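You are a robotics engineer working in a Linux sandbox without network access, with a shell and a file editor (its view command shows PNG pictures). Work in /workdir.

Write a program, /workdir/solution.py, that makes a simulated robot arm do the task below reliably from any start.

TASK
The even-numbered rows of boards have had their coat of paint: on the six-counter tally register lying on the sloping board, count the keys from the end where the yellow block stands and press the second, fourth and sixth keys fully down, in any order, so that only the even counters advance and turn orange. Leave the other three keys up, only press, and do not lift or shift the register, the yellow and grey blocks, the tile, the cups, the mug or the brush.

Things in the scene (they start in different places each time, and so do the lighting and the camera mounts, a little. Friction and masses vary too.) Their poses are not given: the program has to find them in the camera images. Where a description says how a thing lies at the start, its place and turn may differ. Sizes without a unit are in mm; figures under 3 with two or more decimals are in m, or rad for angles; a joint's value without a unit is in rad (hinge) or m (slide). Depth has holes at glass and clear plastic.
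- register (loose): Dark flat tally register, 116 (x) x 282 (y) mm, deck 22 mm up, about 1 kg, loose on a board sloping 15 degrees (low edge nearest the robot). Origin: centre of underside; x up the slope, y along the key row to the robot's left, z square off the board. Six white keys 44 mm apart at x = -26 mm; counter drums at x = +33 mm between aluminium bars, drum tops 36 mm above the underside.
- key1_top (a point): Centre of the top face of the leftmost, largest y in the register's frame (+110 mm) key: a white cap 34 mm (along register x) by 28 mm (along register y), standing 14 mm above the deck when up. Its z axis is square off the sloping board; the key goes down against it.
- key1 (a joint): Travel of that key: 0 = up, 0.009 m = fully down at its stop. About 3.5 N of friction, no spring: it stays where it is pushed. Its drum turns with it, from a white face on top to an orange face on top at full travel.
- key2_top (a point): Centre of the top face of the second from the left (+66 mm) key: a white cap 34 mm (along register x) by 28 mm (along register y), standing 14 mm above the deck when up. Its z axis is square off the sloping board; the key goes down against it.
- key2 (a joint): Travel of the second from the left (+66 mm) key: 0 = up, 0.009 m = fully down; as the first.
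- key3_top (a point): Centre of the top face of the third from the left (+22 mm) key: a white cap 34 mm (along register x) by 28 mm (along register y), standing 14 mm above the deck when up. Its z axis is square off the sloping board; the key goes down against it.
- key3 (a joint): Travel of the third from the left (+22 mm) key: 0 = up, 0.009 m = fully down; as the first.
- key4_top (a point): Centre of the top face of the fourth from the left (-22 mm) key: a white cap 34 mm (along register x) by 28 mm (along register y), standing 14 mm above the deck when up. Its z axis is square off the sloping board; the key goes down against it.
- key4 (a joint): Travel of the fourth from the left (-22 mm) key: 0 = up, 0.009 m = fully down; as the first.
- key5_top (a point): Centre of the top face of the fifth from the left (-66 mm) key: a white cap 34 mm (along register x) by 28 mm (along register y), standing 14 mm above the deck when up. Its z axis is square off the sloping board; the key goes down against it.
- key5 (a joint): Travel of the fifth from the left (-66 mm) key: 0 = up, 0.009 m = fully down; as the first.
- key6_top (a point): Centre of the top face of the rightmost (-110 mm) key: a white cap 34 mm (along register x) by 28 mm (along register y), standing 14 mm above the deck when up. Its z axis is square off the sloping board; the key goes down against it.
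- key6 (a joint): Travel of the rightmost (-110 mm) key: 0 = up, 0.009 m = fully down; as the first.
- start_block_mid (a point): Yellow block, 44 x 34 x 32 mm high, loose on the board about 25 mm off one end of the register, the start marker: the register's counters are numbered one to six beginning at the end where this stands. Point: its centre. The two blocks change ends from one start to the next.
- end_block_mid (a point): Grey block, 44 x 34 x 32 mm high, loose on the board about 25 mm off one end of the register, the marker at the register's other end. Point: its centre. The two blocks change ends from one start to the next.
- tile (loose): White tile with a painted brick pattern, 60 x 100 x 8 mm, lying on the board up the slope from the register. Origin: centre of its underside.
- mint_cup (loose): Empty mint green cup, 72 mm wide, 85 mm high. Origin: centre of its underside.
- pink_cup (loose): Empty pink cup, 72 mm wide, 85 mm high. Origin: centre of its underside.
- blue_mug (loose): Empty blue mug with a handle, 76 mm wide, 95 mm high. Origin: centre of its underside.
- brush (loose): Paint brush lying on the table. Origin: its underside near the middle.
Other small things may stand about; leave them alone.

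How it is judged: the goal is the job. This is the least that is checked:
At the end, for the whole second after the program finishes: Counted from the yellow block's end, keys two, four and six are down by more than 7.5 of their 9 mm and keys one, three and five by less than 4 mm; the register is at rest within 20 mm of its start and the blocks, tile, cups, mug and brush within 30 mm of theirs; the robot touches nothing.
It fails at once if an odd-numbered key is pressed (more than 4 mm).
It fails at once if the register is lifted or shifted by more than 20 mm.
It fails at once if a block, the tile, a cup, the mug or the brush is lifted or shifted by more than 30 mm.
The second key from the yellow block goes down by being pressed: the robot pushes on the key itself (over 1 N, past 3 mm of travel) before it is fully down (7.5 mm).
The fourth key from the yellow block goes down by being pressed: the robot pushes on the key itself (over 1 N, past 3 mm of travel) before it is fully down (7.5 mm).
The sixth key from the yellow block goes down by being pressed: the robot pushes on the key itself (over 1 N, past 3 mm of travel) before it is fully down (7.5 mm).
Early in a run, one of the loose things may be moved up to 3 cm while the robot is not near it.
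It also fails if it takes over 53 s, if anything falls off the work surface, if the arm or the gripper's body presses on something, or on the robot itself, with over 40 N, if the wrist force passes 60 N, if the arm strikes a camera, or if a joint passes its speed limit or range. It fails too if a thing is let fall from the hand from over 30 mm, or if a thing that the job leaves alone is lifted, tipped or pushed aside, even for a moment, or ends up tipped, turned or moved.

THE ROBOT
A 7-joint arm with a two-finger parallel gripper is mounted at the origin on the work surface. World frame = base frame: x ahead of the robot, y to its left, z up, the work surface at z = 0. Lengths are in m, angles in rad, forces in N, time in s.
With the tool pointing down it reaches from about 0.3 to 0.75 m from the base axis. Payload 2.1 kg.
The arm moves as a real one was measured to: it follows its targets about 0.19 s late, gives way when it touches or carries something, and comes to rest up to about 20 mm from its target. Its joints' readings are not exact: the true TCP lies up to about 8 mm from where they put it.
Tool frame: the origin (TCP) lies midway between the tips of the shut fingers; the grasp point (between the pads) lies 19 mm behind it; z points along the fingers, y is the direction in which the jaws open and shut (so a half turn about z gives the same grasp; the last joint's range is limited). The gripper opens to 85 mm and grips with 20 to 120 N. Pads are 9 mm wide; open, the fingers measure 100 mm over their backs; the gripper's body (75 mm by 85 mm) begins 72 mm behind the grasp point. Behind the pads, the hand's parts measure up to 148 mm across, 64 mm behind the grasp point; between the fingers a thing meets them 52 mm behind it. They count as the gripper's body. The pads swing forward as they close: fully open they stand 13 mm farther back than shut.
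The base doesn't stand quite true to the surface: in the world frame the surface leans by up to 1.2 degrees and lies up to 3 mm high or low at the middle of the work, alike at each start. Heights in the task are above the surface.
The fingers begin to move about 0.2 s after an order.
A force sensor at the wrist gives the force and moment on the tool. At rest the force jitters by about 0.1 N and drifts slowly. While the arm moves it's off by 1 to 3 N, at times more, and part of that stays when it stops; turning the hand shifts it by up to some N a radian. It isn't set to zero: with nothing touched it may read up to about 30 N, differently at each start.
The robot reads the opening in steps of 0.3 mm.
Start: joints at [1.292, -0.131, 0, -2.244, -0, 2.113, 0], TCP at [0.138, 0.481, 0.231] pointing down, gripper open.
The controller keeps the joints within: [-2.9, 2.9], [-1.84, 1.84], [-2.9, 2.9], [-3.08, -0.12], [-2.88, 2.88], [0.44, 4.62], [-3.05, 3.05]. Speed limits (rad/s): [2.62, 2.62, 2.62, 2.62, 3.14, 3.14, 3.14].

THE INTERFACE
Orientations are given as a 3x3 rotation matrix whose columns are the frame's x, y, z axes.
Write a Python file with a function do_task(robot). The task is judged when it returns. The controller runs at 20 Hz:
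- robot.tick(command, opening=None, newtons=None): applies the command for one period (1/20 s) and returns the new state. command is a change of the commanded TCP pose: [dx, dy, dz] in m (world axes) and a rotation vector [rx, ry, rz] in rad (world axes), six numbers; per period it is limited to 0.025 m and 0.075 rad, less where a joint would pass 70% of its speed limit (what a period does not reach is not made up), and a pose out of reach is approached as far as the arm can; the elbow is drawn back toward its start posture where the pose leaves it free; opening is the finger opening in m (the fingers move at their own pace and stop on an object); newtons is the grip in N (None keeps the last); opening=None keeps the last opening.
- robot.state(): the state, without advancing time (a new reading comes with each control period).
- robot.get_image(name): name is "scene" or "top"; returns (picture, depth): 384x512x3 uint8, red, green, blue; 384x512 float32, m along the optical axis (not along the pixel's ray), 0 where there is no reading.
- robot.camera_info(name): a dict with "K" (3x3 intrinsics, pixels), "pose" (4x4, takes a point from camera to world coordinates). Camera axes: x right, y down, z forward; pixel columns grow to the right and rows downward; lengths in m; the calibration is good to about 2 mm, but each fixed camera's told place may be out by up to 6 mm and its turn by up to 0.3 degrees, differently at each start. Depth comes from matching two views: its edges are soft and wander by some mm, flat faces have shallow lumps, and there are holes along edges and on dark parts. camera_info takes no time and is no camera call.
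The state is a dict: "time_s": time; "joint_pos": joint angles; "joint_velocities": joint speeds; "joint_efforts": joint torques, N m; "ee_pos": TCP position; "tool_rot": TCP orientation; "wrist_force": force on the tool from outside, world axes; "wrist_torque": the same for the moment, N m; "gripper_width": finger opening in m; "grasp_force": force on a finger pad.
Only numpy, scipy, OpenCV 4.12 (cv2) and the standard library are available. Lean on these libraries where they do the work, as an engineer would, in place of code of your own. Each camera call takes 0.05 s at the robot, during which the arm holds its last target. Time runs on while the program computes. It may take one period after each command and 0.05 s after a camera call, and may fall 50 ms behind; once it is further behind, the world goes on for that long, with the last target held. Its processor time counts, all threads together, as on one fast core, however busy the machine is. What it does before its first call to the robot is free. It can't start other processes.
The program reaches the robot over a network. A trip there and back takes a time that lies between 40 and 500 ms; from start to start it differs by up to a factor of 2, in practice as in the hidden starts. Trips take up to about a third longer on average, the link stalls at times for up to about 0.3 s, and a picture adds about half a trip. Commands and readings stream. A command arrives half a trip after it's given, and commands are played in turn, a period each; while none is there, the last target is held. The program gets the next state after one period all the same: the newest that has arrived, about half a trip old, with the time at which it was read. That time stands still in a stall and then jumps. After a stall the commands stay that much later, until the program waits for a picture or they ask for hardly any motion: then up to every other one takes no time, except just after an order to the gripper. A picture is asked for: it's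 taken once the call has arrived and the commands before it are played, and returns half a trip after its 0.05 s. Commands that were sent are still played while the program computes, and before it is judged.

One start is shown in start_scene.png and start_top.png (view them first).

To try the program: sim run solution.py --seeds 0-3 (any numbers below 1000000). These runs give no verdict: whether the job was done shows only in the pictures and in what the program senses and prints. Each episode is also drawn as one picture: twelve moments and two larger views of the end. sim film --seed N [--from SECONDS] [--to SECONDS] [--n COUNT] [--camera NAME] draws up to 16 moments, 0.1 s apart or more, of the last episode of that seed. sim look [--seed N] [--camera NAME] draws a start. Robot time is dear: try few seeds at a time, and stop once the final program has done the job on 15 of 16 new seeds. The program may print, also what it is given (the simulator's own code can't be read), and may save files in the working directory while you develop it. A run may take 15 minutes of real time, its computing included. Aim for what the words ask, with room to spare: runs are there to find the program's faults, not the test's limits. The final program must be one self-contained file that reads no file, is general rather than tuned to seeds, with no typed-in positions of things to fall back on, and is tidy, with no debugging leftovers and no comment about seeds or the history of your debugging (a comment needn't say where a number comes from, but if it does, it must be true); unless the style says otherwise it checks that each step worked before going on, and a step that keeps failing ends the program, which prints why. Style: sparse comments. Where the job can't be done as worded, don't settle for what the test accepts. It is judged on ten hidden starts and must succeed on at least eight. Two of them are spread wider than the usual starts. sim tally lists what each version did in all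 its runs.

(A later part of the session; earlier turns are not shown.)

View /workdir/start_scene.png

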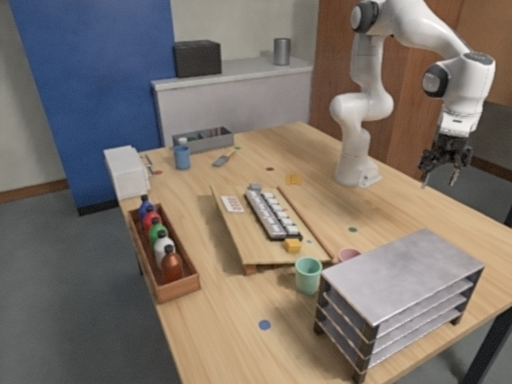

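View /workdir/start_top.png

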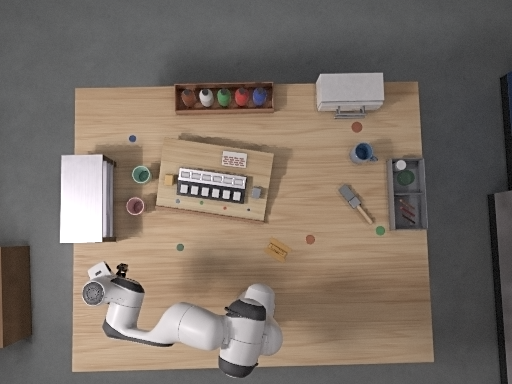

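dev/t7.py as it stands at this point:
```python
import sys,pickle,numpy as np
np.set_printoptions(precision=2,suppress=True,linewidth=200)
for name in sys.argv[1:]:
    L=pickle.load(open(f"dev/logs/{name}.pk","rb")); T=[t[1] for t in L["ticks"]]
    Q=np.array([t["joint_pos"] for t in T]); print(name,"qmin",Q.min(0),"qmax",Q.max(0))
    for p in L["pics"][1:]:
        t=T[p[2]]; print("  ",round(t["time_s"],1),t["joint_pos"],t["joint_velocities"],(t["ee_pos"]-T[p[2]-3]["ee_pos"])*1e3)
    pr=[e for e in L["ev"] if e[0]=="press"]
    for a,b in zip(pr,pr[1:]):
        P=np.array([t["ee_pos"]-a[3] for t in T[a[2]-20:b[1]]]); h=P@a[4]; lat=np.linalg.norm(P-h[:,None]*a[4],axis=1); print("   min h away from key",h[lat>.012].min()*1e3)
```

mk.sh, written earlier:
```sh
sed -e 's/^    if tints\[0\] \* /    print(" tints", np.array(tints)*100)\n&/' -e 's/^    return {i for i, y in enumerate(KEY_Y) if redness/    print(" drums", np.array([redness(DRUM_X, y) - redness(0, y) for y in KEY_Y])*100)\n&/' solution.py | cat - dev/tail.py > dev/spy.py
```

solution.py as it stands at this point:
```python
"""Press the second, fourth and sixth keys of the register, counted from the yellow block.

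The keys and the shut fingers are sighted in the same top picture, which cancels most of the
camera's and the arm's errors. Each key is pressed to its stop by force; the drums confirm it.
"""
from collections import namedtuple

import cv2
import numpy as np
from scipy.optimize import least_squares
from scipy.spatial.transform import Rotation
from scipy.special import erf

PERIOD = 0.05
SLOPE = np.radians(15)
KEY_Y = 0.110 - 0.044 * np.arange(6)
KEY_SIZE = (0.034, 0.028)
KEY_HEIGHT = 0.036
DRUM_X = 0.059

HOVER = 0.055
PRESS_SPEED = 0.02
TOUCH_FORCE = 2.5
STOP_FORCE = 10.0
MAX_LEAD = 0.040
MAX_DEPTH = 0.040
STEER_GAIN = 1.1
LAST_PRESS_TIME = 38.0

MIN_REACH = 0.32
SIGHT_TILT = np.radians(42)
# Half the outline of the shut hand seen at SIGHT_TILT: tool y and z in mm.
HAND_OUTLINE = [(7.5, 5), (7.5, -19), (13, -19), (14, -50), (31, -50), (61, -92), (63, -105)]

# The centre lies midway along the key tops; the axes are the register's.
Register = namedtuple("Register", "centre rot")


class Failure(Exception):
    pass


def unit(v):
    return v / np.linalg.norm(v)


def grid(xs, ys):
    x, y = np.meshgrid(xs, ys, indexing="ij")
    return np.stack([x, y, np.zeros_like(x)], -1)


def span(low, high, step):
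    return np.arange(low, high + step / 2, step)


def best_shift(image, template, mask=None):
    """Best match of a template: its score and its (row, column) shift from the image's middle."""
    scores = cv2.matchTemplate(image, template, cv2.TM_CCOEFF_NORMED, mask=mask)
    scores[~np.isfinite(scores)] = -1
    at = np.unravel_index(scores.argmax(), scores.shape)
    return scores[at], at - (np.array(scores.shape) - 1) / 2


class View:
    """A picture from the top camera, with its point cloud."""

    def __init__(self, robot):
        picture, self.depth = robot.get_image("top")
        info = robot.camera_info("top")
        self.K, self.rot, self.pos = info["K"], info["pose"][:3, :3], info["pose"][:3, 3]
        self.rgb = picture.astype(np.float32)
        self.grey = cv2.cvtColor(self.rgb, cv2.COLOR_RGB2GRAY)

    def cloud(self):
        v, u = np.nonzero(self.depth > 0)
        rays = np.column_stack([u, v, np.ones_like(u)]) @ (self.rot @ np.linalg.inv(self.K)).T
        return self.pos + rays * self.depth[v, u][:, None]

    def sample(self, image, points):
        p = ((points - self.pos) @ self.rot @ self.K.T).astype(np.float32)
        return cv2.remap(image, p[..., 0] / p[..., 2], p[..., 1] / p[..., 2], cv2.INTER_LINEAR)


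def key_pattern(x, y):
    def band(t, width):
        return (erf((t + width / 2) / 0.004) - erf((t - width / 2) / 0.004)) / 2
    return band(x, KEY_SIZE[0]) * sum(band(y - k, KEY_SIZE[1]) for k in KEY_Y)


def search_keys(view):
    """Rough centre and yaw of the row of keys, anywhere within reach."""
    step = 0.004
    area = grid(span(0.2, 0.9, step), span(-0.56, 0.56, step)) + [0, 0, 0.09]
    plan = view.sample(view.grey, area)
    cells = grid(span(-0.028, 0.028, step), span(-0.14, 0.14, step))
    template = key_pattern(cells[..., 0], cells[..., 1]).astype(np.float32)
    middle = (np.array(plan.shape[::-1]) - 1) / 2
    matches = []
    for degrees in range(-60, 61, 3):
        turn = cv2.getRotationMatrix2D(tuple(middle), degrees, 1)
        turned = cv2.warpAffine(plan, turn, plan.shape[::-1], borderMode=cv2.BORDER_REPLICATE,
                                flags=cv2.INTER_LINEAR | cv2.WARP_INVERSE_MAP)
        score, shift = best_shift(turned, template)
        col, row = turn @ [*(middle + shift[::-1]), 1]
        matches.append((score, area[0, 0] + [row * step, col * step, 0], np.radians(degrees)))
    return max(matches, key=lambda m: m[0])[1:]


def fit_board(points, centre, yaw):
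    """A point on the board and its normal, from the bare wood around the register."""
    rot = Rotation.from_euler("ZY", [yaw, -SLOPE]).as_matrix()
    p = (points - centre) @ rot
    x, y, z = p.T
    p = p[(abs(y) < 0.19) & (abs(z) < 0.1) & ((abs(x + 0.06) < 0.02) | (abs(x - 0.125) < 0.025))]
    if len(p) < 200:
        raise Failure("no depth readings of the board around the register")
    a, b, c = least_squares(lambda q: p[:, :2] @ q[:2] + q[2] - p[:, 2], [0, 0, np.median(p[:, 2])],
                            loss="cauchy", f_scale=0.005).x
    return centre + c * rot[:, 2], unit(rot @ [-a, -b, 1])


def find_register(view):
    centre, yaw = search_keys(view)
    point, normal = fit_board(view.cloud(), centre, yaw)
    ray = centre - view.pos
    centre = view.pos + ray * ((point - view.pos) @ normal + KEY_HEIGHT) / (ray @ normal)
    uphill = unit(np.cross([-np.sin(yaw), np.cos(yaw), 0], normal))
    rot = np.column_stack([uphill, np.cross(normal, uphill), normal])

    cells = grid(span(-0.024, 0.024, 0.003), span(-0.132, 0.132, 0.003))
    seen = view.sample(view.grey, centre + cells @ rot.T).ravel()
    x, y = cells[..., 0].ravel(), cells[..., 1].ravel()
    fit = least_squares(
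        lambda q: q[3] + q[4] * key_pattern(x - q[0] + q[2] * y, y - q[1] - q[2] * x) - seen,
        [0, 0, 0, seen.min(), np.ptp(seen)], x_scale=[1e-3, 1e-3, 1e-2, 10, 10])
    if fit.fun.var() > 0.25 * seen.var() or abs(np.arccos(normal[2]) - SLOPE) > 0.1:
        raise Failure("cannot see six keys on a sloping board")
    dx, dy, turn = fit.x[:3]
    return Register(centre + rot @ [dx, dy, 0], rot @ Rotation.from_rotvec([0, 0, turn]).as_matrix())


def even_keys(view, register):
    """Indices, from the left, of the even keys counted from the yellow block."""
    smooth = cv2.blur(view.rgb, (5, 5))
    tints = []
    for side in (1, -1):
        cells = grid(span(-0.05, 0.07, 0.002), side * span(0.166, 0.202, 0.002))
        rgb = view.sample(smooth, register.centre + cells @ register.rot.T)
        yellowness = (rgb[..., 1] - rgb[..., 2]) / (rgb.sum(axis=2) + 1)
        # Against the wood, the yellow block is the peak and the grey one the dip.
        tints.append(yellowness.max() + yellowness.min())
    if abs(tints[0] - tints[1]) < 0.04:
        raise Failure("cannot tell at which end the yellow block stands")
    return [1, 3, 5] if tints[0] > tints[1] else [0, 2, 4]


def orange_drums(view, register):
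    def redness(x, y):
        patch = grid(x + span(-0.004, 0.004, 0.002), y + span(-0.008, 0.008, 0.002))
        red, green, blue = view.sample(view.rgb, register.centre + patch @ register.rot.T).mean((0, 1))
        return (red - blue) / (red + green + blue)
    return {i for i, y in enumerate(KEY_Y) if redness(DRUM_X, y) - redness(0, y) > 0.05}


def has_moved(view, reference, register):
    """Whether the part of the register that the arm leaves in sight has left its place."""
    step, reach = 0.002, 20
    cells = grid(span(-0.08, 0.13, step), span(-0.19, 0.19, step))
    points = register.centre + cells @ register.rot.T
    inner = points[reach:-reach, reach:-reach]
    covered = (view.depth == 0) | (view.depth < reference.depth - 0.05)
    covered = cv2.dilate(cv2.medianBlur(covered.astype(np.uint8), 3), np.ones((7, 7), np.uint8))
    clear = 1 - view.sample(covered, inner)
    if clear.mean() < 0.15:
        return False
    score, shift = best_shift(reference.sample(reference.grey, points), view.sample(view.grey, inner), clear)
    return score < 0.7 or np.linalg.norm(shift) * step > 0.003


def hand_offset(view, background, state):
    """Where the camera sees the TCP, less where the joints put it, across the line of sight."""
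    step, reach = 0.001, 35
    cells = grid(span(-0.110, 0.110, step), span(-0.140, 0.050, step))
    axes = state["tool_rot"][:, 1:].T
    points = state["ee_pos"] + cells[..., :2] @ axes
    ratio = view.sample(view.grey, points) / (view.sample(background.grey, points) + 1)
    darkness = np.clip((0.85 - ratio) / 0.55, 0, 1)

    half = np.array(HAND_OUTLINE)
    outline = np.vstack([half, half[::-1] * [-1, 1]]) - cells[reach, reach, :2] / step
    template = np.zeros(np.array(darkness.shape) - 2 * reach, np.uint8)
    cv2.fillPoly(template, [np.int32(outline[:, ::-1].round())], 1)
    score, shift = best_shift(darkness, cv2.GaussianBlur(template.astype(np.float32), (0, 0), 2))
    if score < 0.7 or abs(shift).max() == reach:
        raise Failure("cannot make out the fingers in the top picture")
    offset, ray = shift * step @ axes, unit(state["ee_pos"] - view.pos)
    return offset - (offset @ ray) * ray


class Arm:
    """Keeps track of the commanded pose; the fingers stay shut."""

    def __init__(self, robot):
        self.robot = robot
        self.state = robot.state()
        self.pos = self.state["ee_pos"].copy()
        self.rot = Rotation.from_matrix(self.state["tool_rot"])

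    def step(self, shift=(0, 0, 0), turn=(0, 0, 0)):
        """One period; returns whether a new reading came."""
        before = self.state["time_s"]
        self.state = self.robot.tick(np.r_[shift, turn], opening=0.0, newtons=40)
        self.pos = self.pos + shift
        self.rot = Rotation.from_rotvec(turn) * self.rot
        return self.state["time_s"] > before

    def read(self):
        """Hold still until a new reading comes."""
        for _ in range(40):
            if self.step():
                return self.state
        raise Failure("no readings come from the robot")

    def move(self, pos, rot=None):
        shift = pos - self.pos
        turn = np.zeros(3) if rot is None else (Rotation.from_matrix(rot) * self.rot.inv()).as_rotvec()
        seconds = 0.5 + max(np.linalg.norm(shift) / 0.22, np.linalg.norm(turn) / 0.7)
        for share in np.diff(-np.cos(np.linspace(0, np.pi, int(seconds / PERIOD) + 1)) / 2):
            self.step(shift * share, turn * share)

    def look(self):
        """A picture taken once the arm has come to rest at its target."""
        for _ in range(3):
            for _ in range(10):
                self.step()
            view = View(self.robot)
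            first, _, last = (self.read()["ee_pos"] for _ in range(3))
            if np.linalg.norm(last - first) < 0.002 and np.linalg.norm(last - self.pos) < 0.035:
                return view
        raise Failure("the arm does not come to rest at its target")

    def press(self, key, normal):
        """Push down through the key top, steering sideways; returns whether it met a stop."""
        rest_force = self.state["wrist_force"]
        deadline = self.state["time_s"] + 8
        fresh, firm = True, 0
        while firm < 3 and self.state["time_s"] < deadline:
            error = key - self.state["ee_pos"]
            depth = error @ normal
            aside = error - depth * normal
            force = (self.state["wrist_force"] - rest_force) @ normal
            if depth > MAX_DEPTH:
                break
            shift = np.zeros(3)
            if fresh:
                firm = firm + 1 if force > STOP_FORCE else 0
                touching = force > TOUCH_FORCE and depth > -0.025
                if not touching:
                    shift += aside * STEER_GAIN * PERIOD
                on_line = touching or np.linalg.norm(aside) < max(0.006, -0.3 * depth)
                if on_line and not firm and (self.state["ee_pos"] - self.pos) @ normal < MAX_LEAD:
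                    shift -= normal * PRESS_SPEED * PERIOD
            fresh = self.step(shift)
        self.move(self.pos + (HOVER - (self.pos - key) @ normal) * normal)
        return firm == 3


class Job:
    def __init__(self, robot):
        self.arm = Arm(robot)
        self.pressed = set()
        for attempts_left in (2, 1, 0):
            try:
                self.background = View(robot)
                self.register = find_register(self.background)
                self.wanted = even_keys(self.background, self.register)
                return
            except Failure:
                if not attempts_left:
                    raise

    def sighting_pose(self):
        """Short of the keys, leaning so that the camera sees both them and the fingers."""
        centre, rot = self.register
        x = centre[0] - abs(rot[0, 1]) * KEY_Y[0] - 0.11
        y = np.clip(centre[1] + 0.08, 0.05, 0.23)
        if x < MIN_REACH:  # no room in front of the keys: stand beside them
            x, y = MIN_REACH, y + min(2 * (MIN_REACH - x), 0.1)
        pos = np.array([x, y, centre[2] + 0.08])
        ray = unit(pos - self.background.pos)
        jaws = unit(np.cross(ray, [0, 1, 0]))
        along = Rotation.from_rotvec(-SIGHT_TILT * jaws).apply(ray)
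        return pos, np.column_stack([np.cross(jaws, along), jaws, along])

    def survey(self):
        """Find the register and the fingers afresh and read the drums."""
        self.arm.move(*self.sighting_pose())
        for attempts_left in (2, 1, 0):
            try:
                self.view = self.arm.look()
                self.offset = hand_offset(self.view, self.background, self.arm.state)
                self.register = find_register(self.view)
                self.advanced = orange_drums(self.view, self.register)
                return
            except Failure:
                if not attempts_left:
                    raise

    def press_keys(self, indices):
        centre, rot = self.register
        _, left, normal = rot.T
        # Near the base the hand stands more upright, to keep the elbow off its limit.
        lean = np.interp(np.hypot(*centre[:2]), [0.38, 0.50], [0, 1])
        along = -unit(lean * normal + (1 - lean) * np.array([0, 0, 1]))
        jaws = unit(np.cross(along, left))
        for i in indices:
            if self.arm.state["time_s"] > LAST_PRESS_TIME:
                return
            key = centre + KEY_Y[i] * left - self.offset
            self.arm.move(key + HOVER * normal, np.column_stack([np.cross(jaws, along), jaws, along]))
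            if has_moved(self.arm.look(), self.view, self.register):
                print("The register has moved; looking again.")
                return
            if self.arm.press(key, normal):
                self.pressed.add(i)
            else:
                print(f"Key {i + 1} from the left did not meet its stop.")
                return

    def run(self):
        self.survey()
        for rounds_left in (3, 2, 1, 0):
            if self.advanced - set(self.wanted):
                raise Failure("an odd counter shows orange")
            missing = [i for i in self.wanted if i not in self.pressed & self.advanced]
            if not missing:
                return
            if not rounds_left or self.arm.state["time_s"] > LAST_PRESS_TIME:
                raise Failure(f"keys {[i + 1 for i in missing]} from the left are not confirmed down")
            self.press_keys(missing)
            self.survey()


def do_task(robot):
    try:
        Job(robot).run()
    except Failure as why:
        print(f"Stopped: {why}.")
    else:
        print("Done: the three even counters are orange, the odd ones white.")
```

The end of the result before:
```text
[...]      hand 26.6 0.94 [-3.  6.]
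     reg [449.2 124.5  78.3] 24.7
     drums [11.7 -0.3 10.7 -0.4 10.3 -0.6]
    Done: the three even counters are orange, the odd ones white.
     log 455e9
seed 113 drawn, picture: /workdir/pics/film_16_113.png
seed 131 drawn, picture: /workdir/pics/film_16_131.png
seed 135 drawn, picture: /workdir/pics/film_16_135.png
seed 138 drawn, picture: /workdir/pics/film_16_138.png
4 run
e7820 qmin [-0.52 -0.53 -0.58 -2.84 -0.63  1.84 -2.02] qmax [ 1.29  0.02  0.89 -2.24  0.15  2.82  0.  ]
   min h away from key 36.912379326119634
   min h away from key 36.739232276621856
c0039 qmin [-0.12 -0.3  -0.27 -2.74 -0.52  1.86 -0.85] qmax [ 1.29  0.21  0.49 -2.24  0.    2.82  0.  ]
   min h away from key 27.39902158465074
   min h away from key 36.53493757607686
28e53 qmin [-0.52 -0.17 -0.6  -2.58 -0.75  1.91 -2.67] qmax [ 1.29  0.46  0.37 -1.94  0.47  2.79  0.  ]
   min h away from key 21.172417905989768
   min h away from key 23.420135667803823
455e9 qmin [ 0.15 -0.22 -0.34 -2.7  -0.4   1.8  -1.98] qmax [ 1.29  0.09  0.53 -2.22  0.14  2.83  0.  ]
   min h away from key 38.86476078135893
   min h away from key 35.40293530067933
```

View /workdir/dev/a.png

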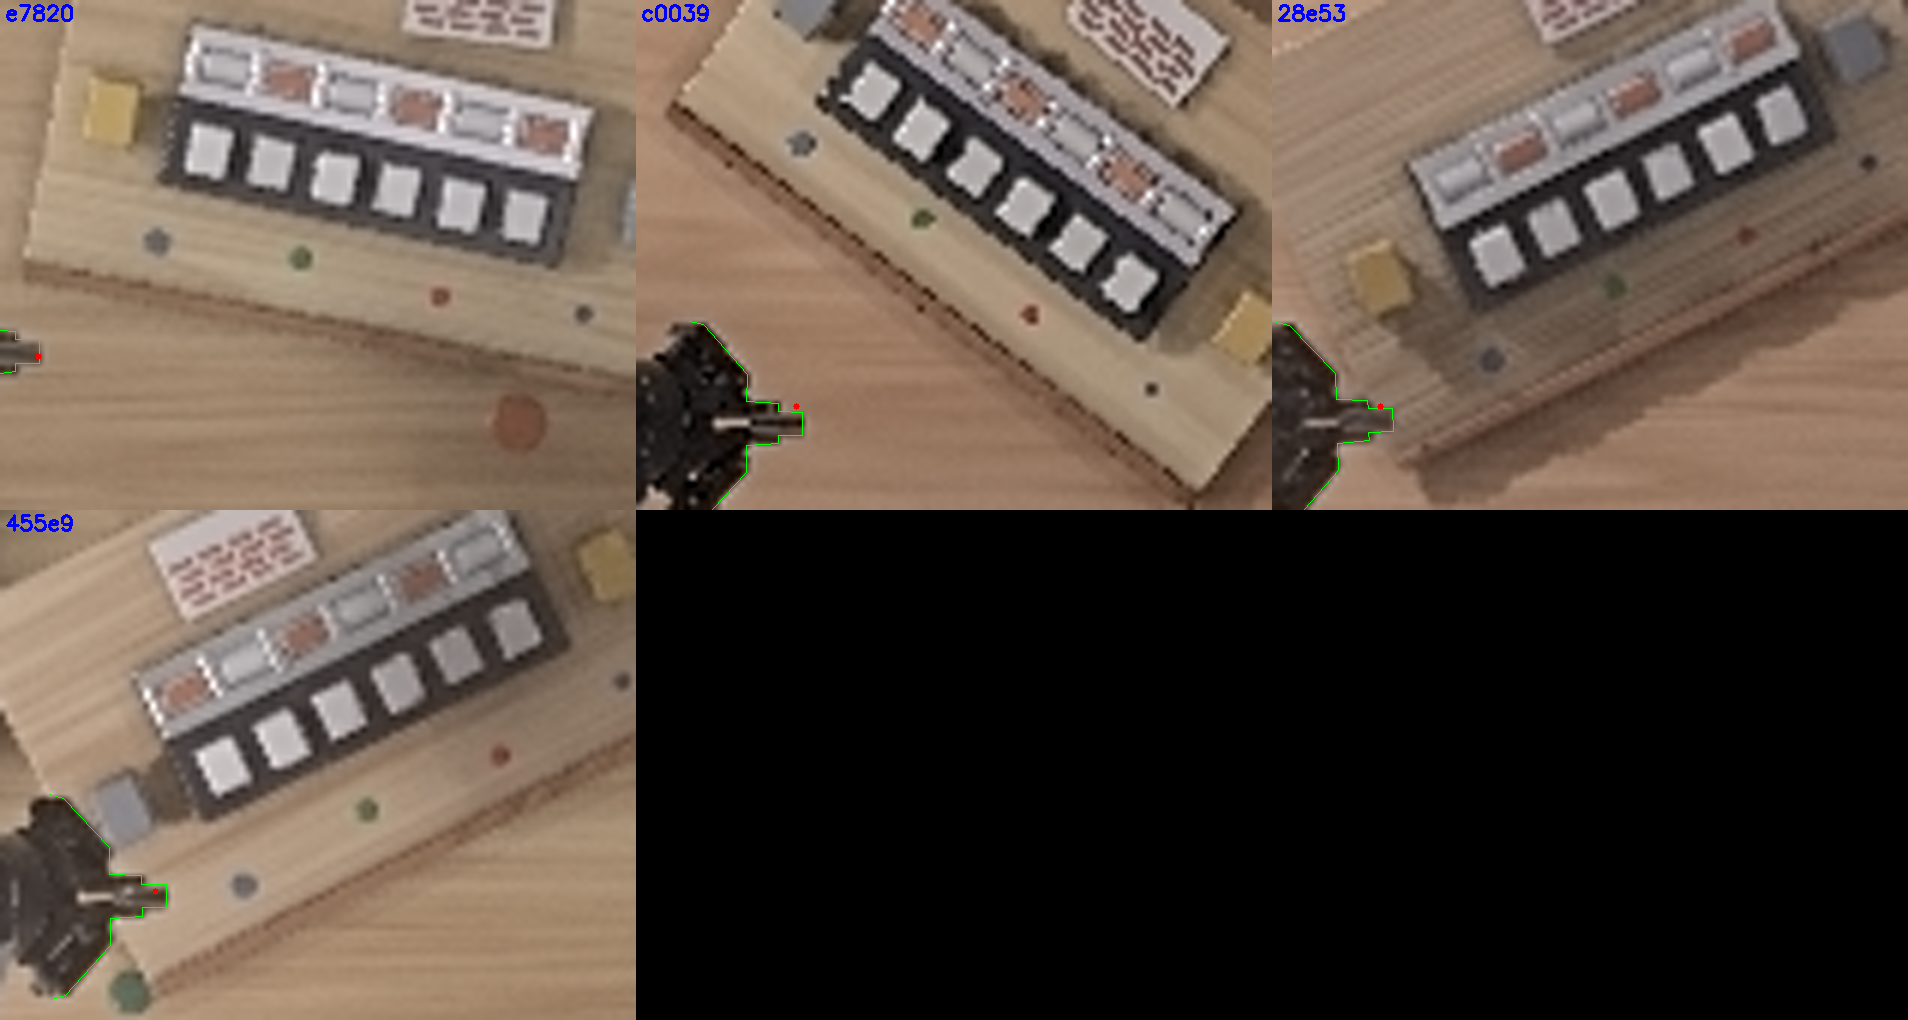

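```bash
cd /workdir; cat > dev/t9.py <<'E'
import sys,pickle,numpy as np
np.set_printoptions(precision=2,suppress=True,linewidth=200)
L=pickle.load(open(f"dev/logs/28e53.pk","rb")); T=[t[1] for t in L["ticks"]]
W=np.array([t["joint_velocities"] for t in T]); k=abs(W).max(1).argmax()
for t,c in zip(T[k-12:k+12:2],L["ticks"][k-12:k+12:2]): print(round(t["time_s"],2),t["joint_pos"],t["joint_velocities"],c[0]*20)
pr=[e for e in L["ev"] if e[0]=="press"]; a=pr[0]; R=L["ev"][1][3]
print(np.array([(t["ee_pos"]-a[3])@R*1e3 for t in T[a[2]-12:a[2]+24:2]]))
E
python3 dev/t9.py
```

```text
4.67 [ 0.56 -0.08 -0.24 -2.5  -0.75  2.23 -0.79] [-0.38 -0.23 -0.3  -0.24 -0.    0.88 -0.82] [ 0.11 -0.11 -0.02  0.63 -0.03  0.5 ]
4.78 [ 0.52 -0.1  -0.27 -2.52 -0.75  2.33 -0.89] [-0.39 -0.2  -0.38 -0.23 -0.    0.96 -0.98] [ 0.11 -0.11 -0.02  0.64 -0.03  0.5 ]
4.87 [ 0.48 -0.12 -0.31 -2.54 -0.74  2.42 -0.98] [-0.37 -0.13 -0.42 -0.2   0.25  0.97 -1.18] [ 0.1  -0.1  -0.02  0.62 -0.03  0.49]
4.97 [ 0.45 -0.13 -0.36 -2.56 -0.69  2.52 -1.13] [-0.28 -0.02 -0.46 -0.13  0.73  0.9  -1.53] [ 0.1  -0.1  -0.02  0.59 -0.03  0.46]
5.08 [ 0.42 -0.13 -0.41 -2.57 -0.6   2.6  -1.3 ] [-0.14  0.   -0.48 -0.09  1.18  0.74 -1.85] [ 0.09 -0.09 -0.02  0.54 -0.02  0.42]
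5.17 [ 0.42 -0.13 -0.46 -2.58 -0.46  2.67 -1.5 ] [-0.    0.05 -0.49 -0.01  1.57  0.53 -2.11] [ 0.08 -0.08 -0.02  0.47 -0.02  0.37]
5.27 [ 0.42 -0.12 -0.5  -2.58 -0.3   2.71 -1.7 ] [ 0.11  0.1  -0.51  0.    1.79  0.37 -2.22] [ 0.06 -0.06 -0.01  0.39 -0.02  0.3 ]
5.37 [ 0.44 -0.11 -0.55 -2.57 -0.12  2.73 -1.92] [ 0.15  0.17 -0.42  0.1   1.85  0.12 -2.16] [ 0.05 -0.05 -0.01  0.3  -0.01  0.23]
5.47 [ 0.45 -0.08 -0.58 -2.55  0.07  2.73 -2.14] [ 0.01  0.24 -0.18  0.21  1.58 -0.   -1.8 ] [ 0.03 -0.03 -0.01  0.19 -0.01  0.15]
5.58 [ 0.45 -0.06 -0.59 -2.53  0.21  2.73 -2.29] [-0.    0.27 -0.09  0.23  1.15  0.   -1.3 ] [ 0.01 -0.01 -0.    0.08 -0.    0.07]
5.67 [ 0.44 -0.03 -0.6  -2.51  0.3   2.73 -2.4 ] [-0.04  0.24 -0.    0.21  0.67 -0.08 -0.78] [0 0 0 0 0 0]
5.77 [ 0.44 -0.01 -0.6  -2.49  0.34  2.72 -2.45] [-0.11  0.17  0.07  0.15  0.29 -0.07 -0.37] [0 0 0 0 0 0]
[[ -0.26  -0.24  -6.92]
 [ -0.27  -0.26  -6.92]
 [ -0.22  -0.35  -6.8 ]
 [  0.21  -0.77  -6.46]
 [  2.17  -2.85  -4.33]
 [  5.02  -5.9    1.84]
 [  8.55  -8.11  13.17]
 [ 12.32  -9.61  27.01]
 [ 15.33 -10.53  39.49]
 [ 16.39 -10.67  47.17]
 [ 15.55 -11.66  49.65]
 [ 12.47 -15.31  50.19]
 [  7.65 -22.23  51.51]
 [  3.34 -34.24  53.84]
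 [  0.48 -48.33  55.74]
 [ -1.54 -61.34  56.55]
 [ -3.08 -73.11  56.27]
 [ -3.74 -80.56  55.09]]
```

```bash
cd /workdir; python3 - <<'E'
s=open("solution.py").read()
def rep(a,b):
    global s
    assert s.count(a)==1,a
    s=s.replace(a,b)
a=s.index("    def press_keys"); b=s.index("            if has_moved(")
s=s[:a]+'''    def pressing_rot(self):
        """Jaws across the row and a part lean with the board, keeping elbow and wrist off their limits."""
        centre, rot = self.register
        lean = np.interp(np.hypot(*centre[:2]), [0.38, 0.50], [0, 0.5])
        along = -unit(lean * rot[:, 2] + (1 - lean) * np.array([0, 0, 1]))
        heading = min(np.arctan2(-rot[0, 1], rot[1, 1]), np.arctan2(centre[1], centre[0]) + 0.4)
        jaws = unit(np.cross(along, [-np.sin(heading), np.cos(heading), 0]))
        return np.column_stack([np.cross(jaws, along), jaws, along])

    def press_keys(self, indices):
        centre, rot = self.register
        _, left, normal = rot.T
        for i in indices:
            if self.arm.state["time_s"] > LAST_PRESS_TIME:
                return
            key = centre + KEY_Y[i] * left - self.offset
            self.arm.move(key + HOVER * normal, self.pressing_rot())
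'''+s[b:]
rep("self.move(self.pos + (HOVER - (self.pos - key) @ normal) * normal)","self.move(key + HOVER * normal)")
rep("np.linalg.norm(turn) / 0.7","np.linalg.norm(turn) / 0.55")
open("solution.py","w").write(s)
E
sh dev/mk.sh; sim run dev/spy.py --seeds 135,120 | tee dev/out.txt; N=$(awk '/ log /{print $2}' dev/out.txt); python3 dev/t7.py $N | grep -E "qmin|min h"
```

```text
seed 135: ran (29.2 s, 0.09 s of it while the program computed)
  peaks (forces smoothed over 0.04 s; joint_speed as a share of its limit): {'wrist_N': 12.66, 'joint_speed': 0.49}
  printed:
     reg [ 578.1 -129.7   76.6] 25.8
     tints [15.8  3.4]
     hand 3.8 0.94 [-8.  7.]
     reg [ 577.9 -129.6   77.9] 25.7
     drums [-0.4 -0.2  0.  -0.2 -0.3 -0.2]
     moved? False (np.float32(0.9951706), array([0., 0.]))
     press True t 6.8 11.6 stop h -6.6 aside@touch [ 0.2 -0.3] @stop [ 0.2 -0.4] Fmax 12.1
     moved? False (np.float32(0.9779486), array([0., 0.]))
     press True t 13.4 18.3 stop h -6.2 aside@touch [-0.2  0.2] @stop [-0.2  0.1] Fmax 11.4
     moved? False (np.float32(0.97066194), array([0., 0.]))
     press True t 20.0 25.0 stop h -5.8 aside@touch [-0.6  0.1] @stop [-0.7  0. ] Fmax 12.2
     hand 27.9 0.95 [-9.  7.]
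     reg [ 578.  -129.3   76.8] 25.9
     drums [-0.4 11.6  0.1 12.2 -0.3 11.9]
    Done: the three even counters are orange, the odd ones white.
     log b8f90
seed 120: ran (31.17 s, 0.12 s of it while the program computed)
  peaks (forces smoothed over 0.04 s; joint_speed as a share of its limit): {'wrist_N': 12.22, 'joint_speed': 0.46}
  printed:
     reg [588.1 -87.5  92.3] 20.9
     tints [ 5.4 18.1]
     hand 4.0 0.93 [-3. 13.]
     reg [588.2 -87.6  92.4] 21.0
     drums [ 0.  -0.2 -0.1 -0.2 -0.3 -0.2]
     moved? False (np.float32(0.9989388), array([0., 0.]))
     press True t 6.9 12.2 stop h -19.1 aside@touch [ 0.2 -0.2] @stop [ 0.4 -0.1] Fmax 12.4
     moved? False (np.float32(0.9590963), array([0., 0.]))
     press True t 14.1 19.4 stop h -19.0 aside@touch [ 0.1 -0.1] @stop [0.3 0. ] Fmax 11.1
     moved? False (np.float32(0.9491285), array([0., 0.]))
     press True t 21.1 26.8 stop h -19.1 aside@touch [0.  0.1] @stop [0.2 0.2] Fmax 11.8
     hand 29.8 0.94 [-3. 15.]
     reg [588.4 -87.2  91.6] 20.9
     drums [11.5 -0.1 12.4 -0.2 11.9 -0.2]
    Done: the three even counters are orange, the odd ones white.
     log eba6b
seed 120 drawn, picture: /workdir/pics/film_18_120.png
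seed 135 drawn, picture: /workdir/pics/film_18_135.png
2 run
b8f90 qmin [-0.42 -0.17 -0.41 -2.48 -0.71  1.91 -2.22] qmax [ 1.29  0.51  0.3  -1.83  0.16  2.62  0.  ]
   min h away from key 51.4474311947162
   min h away from key 50.922823141500594
eba6b qmin [-0.27 -0.16 -0.32 -2.41 -0.71  1.88 -2.13] qmax [ 1.29  0.4   0.28 -2.    0.1   2.63  0.  ]
   min h away from key 50.936636628206635
   min h away from key 51.518067026235485
```

```bash
cd /workdir; sim run solution.py --seeds 500-515 | tee dev/final.txt; sim tally; cat solution.py | sed -n 125,340p
```

```text
seed 500: ran (29.2 s, 0.09 s of it while the program computed)
  peaks (forces smoothed over 0.04 s; joint_speed as a share of its limit): {'wrist_N': 12.96, 'joint_speed': 0.37}
  printed:
    Done: the three even counters are orange, the odd ones white.
seed 501: ran (27.57 s, 0.1 s of it while the program computed)
  peaks (forces smoothed over 0.04 s; joint_speed as a share of its limit): {'wrist_N': 13.61, 'joint_speed': 0.48}
  printed:
    Done: the three even counters are orange, the odd ones white.
seed 502: ran (27.87 s, 0.07 s of it while the program computed)
  peaks (forces smoothed over 0.04 s; joint_speed as a share of its limit): {'wrist_N': 13.47, 'joint_speed': 0.4}
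  printed:
    Done: the three even counters are orange, the odd ones white.
seed 503: ran (26.26 s, 0.14 s of it while the program computed)
  peaks (forces smoothed over 0.04 s; joint_speed as a share of its limit): {'wrist_N': 13.32, 'joint_speed': 0.24}
  printed:
    Done: the three even counters are orange, the odd ones white.
seed 504: ran (29.17 s, 0.1 s of it while the program computed)
  peaks (forces smoothed over 0.04 s; joint_speed as a share of its limit): {'wrist_N': 12.0, 'joint_speed': 0.41}
  printed:
    Done: the three even counters are orange, the odd ones white.
seed 505: ran (27.5 s, 0.06 s of it while the program computed)
  peaks (forces smoothed over 0.04 s; joint_speed as a share of its limit): {'wrist_N': 13.11, 'joint_speed': 0.39}
  printed:
    Done: the three even counters are orange, the odd ones white.
seed 506: ran (29.22 s, 0.07 s of it while the program computed)
  peaks (forces smoothed over 0.04 s; joint_speed as a share of its limit): {'wrist_N': 13.08, 'joint_speed': 0.27}
  printed:
    Done: the three even counters are orange, the odd ones white.
seed 507: ran (29.17 s, 0.11 s of it while the program computed)
  peaks (forces smoothed over 0.04 s; joint_speed as a share of its limit): {'wrist_N': 13.64, 'joint_speed': 0.49}
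  printed:
    Done: the three even counters are orange, the odd ones white.
seed 508: ran (28.32 s, 0.12 s of it while the program computed)
  peaks (forces smoothed over 0.04 s; joint_speed as a share of its limit): {'wrist_N': 12.56, 'joint_speed': 0.34}
  printed:
    Done: the three even counters are orange, the odd ones white.
seed 509: ran (27.03 s, 0.14 s of it while the program computed)
  peaks (forces smoothed over 0.04 s; joint_speed as a share of its limit): {'wrist_N': 12.04, 'joint_speed': 0.4}
  printed:
    Done: the three even counters are orange, the odd ones white.
seed 510: ran (29.45 s, 0.14 s of it while the program computed)
  peaks (forces smoothed over 0.04 s; joint_speed as a share of its limit): {'wrist_N': 13.05, 'joint_speed': 0.38}
  printed:
    Done: the three even counters are orange, the odd ones white.
seed 511: ran (27.79 s, 0.1 s of it while the program computed)
  peaks (forces smoothed over 0.04 s; joint_speed as a share of its limit): {'wrist_N': 13.65, 'joint_speed': 0.49}
  printed:
    Done: the three even counters are orange, the odd ones white.
seed 512: ran (25.83 s, 0.07 s of it while the program computed)
  peaks (forces smoothed over 0.04 s; joint_speed as a share of its limit): {'wrist_N': 12.07, 'joint_speed': 0.35}
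  printed:
    Done: the three even counters are orange, the odd ones white.
seed 513: ran (27.32 s, 0.05 s of it while the program computed)
  peaks (forces smoothed over 0.04 s; joint_speed as a share of its limit): {'wrist_N': 12.57, 'joint_speed': 0.42}
  printed:
    Done: the three even counters are orange, the odd ones white.
seed 514: ran (27.73 s, 0.07 s of it while the program computed)
  peaks (forces smoothed over 0.04 s; joint_speed as a share of its limit): {'wrist_N': 12.65, 'joint_speed': 0.28}
  printed:
    Done: the three even counters are orange, the odd ones white.
seed 515: ran (26.25 s, 0.09 s of it while the program computed)
  peaks (forces smoothed over 0.04 s; joint_speed as a share of its limit): {'wrist_N': 13.18, 'joint_speed': 0.42}
  printed:
    Done: the three even counters are orange, the odd ones white.
seed 500 drawn, picture: /workdir/pics/film_34_500.png
seed 501 drawn, picture: /workdir/pics/film_34_501.png
seed 502 drawn, picture: /workdir/pics/film_34_502.png
seed 503 drawn, picture: /workdir/pics/film_34_503.png
seed 504 drawn, picture: /workdir/pics/film_34_504.png
seed 505 drawn, picture: /workdir/pics/film_34_505.png
seed 506 drawn, picture: /workdir/pics/film_34_506.png
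seed 507 drawn, picture: /workdir/pics/film_34_507.png
seed 508 drawn, picture: /workdir/pics/film_34_508.png
seed 509 drawn, picture: /workdir/pics/film_34_509.png
seed 510 drawn, picture: /workdir/pics/film_34_510.png
seed 511 drawn, picture: /workdir/pics/film_34_511.png
seed 512 drawn, picture: /workdir/pics/film_34_512.png
seed 513 drawn, picture: /workdir/pics/film_34_513.png
seed 514 drawn, picture: /workdir/pics/film_34_514.png
seed 515 drawn, picture: /workdir/pics/film_34_515.png
16 run
version 1, dev/grab.py: 4 runs, on seeds 0-3; peak wrist force 0 N, highest fall 0 mm, largest shift of a thing to be left alone 0 mm
version 2, dev/e1.py: 1 runs, on seeds 2; peak wrist force 16 N, highest fall 0 mm, largest shift of a thing to be left alone 0 mm
version 3, dev/spy.py: 3 runs, on seeds 0-2; peak wrist force 14 N, highest fall 0 mm, largest shift of a thing to be left alone 0 mm
version 4, dev/spy.py: 4 runs, on seeds 10-13; peak wrist force 16 N, highest fall 0 mm, largest shift of a thing to be left alone 0 mm
version 5, dev/spy.py: 4 runs, on seeds 113,131,135,138; peak wrist force 16 N, highest fall 0 mm, largest shift of a thing to be left alone 0 mm
version 6, dev/spy.py: 2 runs, on seeds 120,135; peak wrist force 13 N, highest fall 0 mm, largest shift of a thing to be left alone 0 mm
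version 7, solution.py as it stands: 16 runs, on seeds 500-515; peak wrist force 14 N, highest fall 0 mm, largest shift of a thing to be left alone 0 mm
    ray = centre - view.pos
    centre = view.pos + ray * ((point - view.pos) @ normal + KEY_HEIGHT) / (ray @ normal)
    uphill = unit(np.cross([-np.sin(yaw), np.cos(yaw), 0], normal))
    rot = np.column_stack([uphill, np.cross(normal, uphill), normal])

    cells = grid(span(-0.024, 0.024, 0.003), span(-0.132, 0.132, 0.003))
    seen = view.sample(view.grey, centre + cells @ rot.T).ravel()
    x, y = cells[..., 0].ravel(), cells[..., 1].ravel()
    fit = least_squares(
        lambda q: q[3] + q[4] * key_pattern(x - q[0] + q[2] * y, y - q[1] - q[2] * x) - seen,
        [0, 0, 0, seen.min(), np.ptp(seen)], x_scale=[1e-3, 1e-3, 1e-2, 10, 10])
    if fit.fun.var() > 0.25 * seen.var() or abs(np.arccos(normal[2]) - SLOPE) > 0.1:
        raise Failure("cannot see six keys on a sloping board")
    dx, dy, turn = fit.x[:3]
    return Register(centre + rot @ [dx, dy, 0], rot @ Rotation.from_rotvec([0, 0, turn]).as_matrix())


def even_keys(view, register):
    """Indices, from the left, of the even keys counted from the yellow block."""
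    smooth = cv2.blur(view.rgb, (5, 5))
    tints = []
    for side in (1, -1):
        cells = grid(span(-0.05, 0.07, 0.002), side * span(0.166, 0.202, 0.002))
        rgb = view.sample(smooth, register.centre + cells @ register.rot.T)
        yellowness = (rgb[..., 1] - rgb[..., 2]) / (rgb.sum(axis=2) + 1)
        # Against the wood, the yellow block is the peak and the grey one the dip.
        tints.append(yellowness.max() + yellowness.min())
    if abs(tints[0] - tints[1]) < 0.04:
        raise Failure("cannot tell at which end the yellow block stands")
    return [1, 3, 5] if tints[0] > tints[1] else [0, 2, 4]


def orange_drums(view, register):
    def redness(x, y):
        patch = grid(x + span(-0.004, 0.004, 0.002), y + span(-0.008, 0.008, 0.002))
        red, green, blue = view.sample(view.rgb, register.centre + patch @ register.rot.T).mean((0, 1))
        return (red - blue) / (red + green + blue)
    return {i for i, y in enumerate(KEY_Y) if redness(DRUM_X, y) - redness(0, y) > 0.05}


def has_moved(view, reference, register):
    """Whether the part of the register that the arm leaves in sight has left its place."""
    step, reach = 0.002, 20
    cells = grid(span(-0.08, 0.13, step), span(-0.19, 0.19, step))
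    points = register.centre + cells @ register.rot.T
    inner = points[reach:-reach, reach:-reach]
    covered = (view.depth == 0) | (view.depth < reference.depth - 0.05)
    covered = cv2.dilate(cv2.medianBlur(covered.astype(np.uint8), 3), np.ones((7, 7), np.uint8))
    clear = 1 - view.sample(covered, inner)
    if clear.mean() < 0.15:
        return False
    score, shift = best_shift(reference.sample(reference.grey, points), view.sample(view.grey, inner), clear)
    return score < 0.7 or np.linalg.norm(shift) * step > 0.003


def hand_offset(view, background, state):
    """Where the camera sees the TCP, less where the joints put it, across the line of sight."""
    step, reach = 0.001, 35
    cells = grid(span(-0.110, 0.110, step), span(-0.140, 0.050, step))
    axes = state["tool_rot"][:, 1:].T
    points = state["ee_pos"] + cells[..., :2] @ axes
    ratio = view.sample(view.grey, points) / (view.sample(background.grey, points) + 1)
    darkness = np.clip((0.85 - ratio) / 0.55, 0, 1)

    half = np.array(HAND_OUTLINE)
    outline = np.vstack([half, half[::-1] * [-1, 1]]) - cells[reach, reach, :2] / step
    template = np.zeros(np.array(darkness.shape) - 2 * reach, np.uint8)
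    cv2.fillPoly(template, [np.int32(outline[:, ::-1].round())], 1)
    score, shift = best_shift(darkness, cv2.GaussianBlur(template.astype(np.float32), (0, 0), 2))
    if score < 0.7 or abs(shift).max() == reach:
        raise Failure("cannot make out the fingers in the top picture")
    offset, ray = shift * step @ axes, unit(state["ee_pos"] - view.pos)
    return offset - (offset @ ray) * ray


class Arm:
    """Keeps track of the commanded pose; the fingers stay shut."""

    def __init__(self, robot):
        self.robot = robot
        self.state = robot.state()
        self.pos = self.state["ee_pos"].copy()
        self.rot = Rotation.from_matrix(self.state["tool_rot"])

    def step(self, shift=(0, 0, 0), turn=(0, 0, 0)):
        """One period; returns whether a new reading came."""
        before = self.state["time_s"]
        self.state = self.robot.tick(np.r_[shift, turn], opening=0.0, newtons=40)
        self.pos = self.pos + shift
        self.rot = Rotation.from_rotvec(turn) * self.rot
        return self.state["time_s"] > before

    def read(self):
        """Hold still until a new reading comes."""
        for _ in range(40):
            if self.step():
                return self.state
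        raise Failure("no readings come from the robot")

    def move(self, pos, rot=None):
        shift = pos - self.pos
        turn = np.zeros(3) if rot is None else (Rotation.from_matrix(rot) * self.rot.inv()).as_rotvec()
        seconds = 0.5 + max(np.linalg.norm(shift) / 0.22, np.linalg.norm(turn) / 0.55)
        for share in np.diff(-np.cos(np.linspace(0, np.pi, int(seconds / PERIOD) + 1)) / 2):
            self.step(shift * share, turn * share)

    def look(self):
        """A picture taken once the arm has come to rest at its target."""
        for _ in range(3):
            for _ in range(10):
                self.step()
            view = View(self.robot)
            first, _, last = (self.read()["ee_pos"] for _ in range(3))
            if np.linalg.norm(last - first) < 0.002 and np.linalg.norm(last - self.pos) < 0.035:
                return view
        raise Failure("the arm does not come to rest at its target")

    def press(self, key, normal):
        """Push down through the key top, steering sideways; returns whether it met a stop."""
        rest_force = self.state["wrist_force"]
        deadline = self.state["time_s"] + 8
        fresh, firm = True, 0
        while firm < 3 and self.state["time_s"] < deadline:
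            error = key - self.state["ee_pos"]
            depth = error @ normal
            aside = error - depth * normal
            force = (self.state["wrist_force"] - rest_force) @ normal
            if depth > MAX_DEPTH:
                break
            shift = np.zeros(3)
            if fresh:
                firm = firm + 1 if force > STOP_FORCE else 0
                touching = force > TOUCH_FORCE and depth > -0.025
                if not touching:
                    shift += aside * STEER_GAIN * PERIOD
                on_line = touching or np.linalg.norm(aside) < max(0.006, -0.3 * depth)
                if on_line and not firm and (self.state["ee_pos"] - self.pos) @ normal < MAX_LEAD:
                    shift -= normal * PRESS_SPEED * PERIOD
            fresh = self.step(shift)
        self.move(key + HOVER * normal)
        return firm == 3


class Job:
    def __init__(self, robot):
        self.arm = Arm(robot)
        self.pressed = set()
        for attempts_left in (2, 1, 0):
            try:
                self.background = View(robot)
                self.register = find_register(self.background)
                self.wanted = even_keys(self.background, self.register)
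                return
            except Failure:
                if not attempts_left:
                    raise

    def sighting_pose(self):
        """Short of the keys, leaning so that the camera sees both them and the fingers."""
        centre, rot = self.register
        x = centre[0] - abs(rot[0, 1]) * KEY_Y[0] - 0.11
        y = np.clip(centre[1] + 0.08, 0.05, 0.23)
        if x < MIN_REACH:  # no room in front of the keys: stand beside them
            x, y = MIN_REACH, y + min(2 * (MIN_REACH - x), 0.1)
        pos = np.array([x, y, centre[2] + 0.08])
        ray = unit(pos - self.background.pos)
        jaws = unit(np.cross(ray, [0, 1, 0]))
        along = Rotation.from_rotvec(-SIGHT_TILT * jaws).apply(ray)
        return pos, np.column_stack([np.cross(jaws, along), jaws, along])

    def survey(self):
        """Find the register and the fingers afresh and read the drums."""
        self.arm.move(*self.sighting_pose())
        for attempts_left in (2, 1, 0):
            try:
                self.view = self.arm.look()
                self.offset = hand_offset(self.view, self.background, self.arm.state)
                self.register = find_register(self.view)
                self.advanced = orange_drums(self.view, self.register)
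                return
            except Failure:
                if not attempts_left:
                    raise

    def pressing_rot(self):
        """Jaws across the row and a part lean with the board, keeping elbow and wrist off their limits."""
        centre, rot = self.register
        lean = np.interp(np.hypot(*centre[:2]), [0.38, 0.50], [0, 0.5])
        along = -unit(lean * rot[:, 2] + (1 - lean) * np.array([0, 0, 1]))
        heading = min(np.arctan2(-rot[0, 1], rot[1, 1]), np.arctan2(centre[1], centre[0]) + 0.4)
        jaws = unit(np.cross(along, [-np.sin(heading), np.cos(heading), 0]))
        return np.column_stack([np.cross(jaws, along), jaws, along])

    def press_keys(self, indices):
        centre, rot = self.register
        _, left, normal = rot.T
        for i in indices:
            if self.arm.state["time_s"] > LAST_PRESS_TIME:
                return
            key = centre + KEY_Y[i] * left - self.offset
            self.arm.move(key + HOVER * normal, self.pressing_rot())
            if has_moved(self.arm.look(), self.view, self.register):
                print("The register has moved; looking again.")
                return
            if self.arm.press(key, normal):
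                self.pressed.add(i)
            else:
                print(f"Key {i + 1} from the left did not meet its stop.")
                return

    def run(self):
        self.survey()
        for rounds_left in (3, 2, 1, 0):
            if self.advanced - set(self.wanted):
                raise Failure("an odd counter shows orange")
            missing = [i for i in self.wanted if i not in self.pressed & self.advanced]
```

```bash
cd /workdir; python3 - <<'E'
import cv2,numpy as np
t=[]
for s in range(500,516):
    im=cv2.imread(f"pics/film_34_{s}.png")[675+130:675+310,160:440]; im=cv2.resize(im,None,fx=1.7,fy=1.7,interpolation=cv2.INTER_CUBIC)
    cv2.putText(im,str(s),(5,20),0,.7,(255,0,0),2); t.append(im)
cv2.imwrite("dev/a.png",np.vstack([np.hstack(t[i:i+4]) for i in range(0,16,4)]))
E
```

View /workdir/dev/a.png

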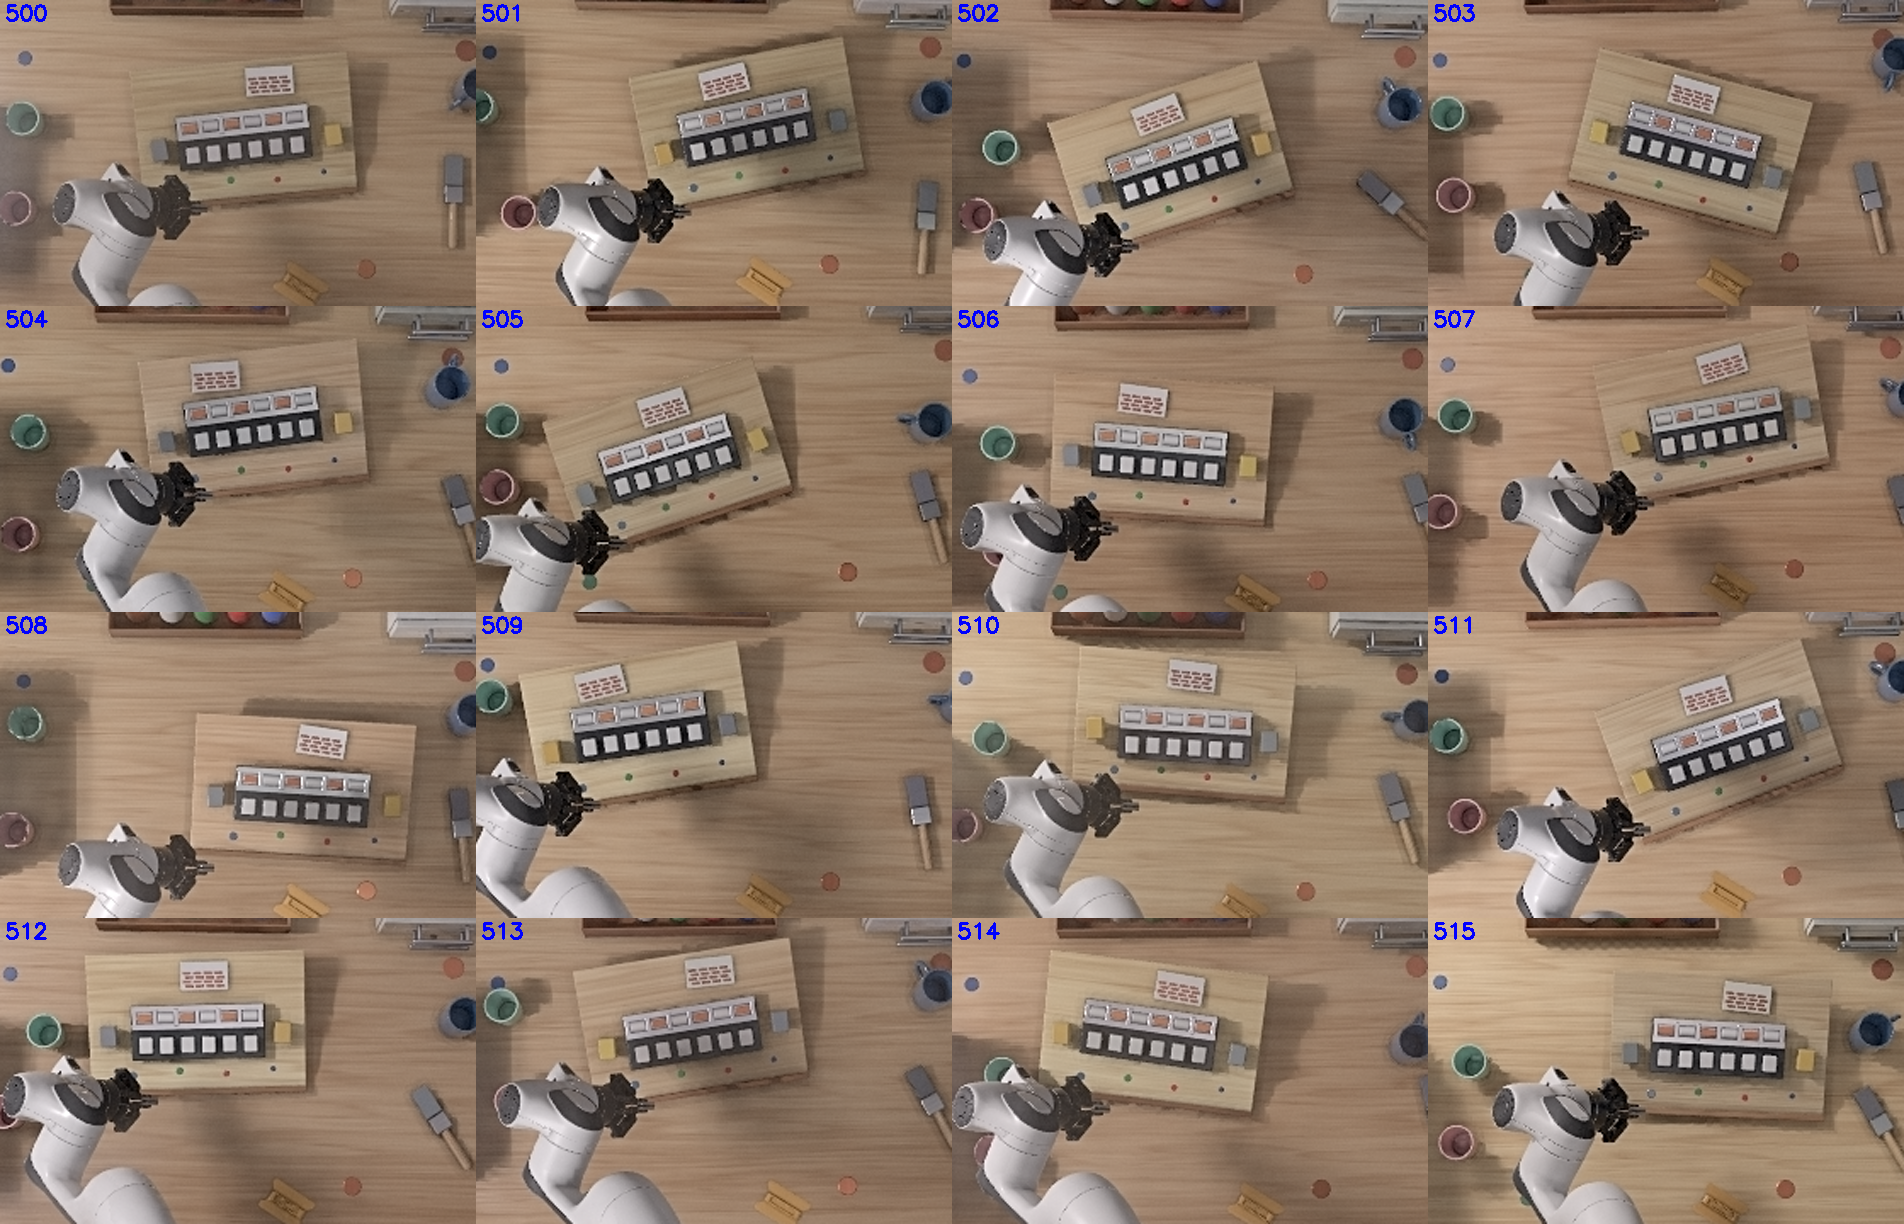

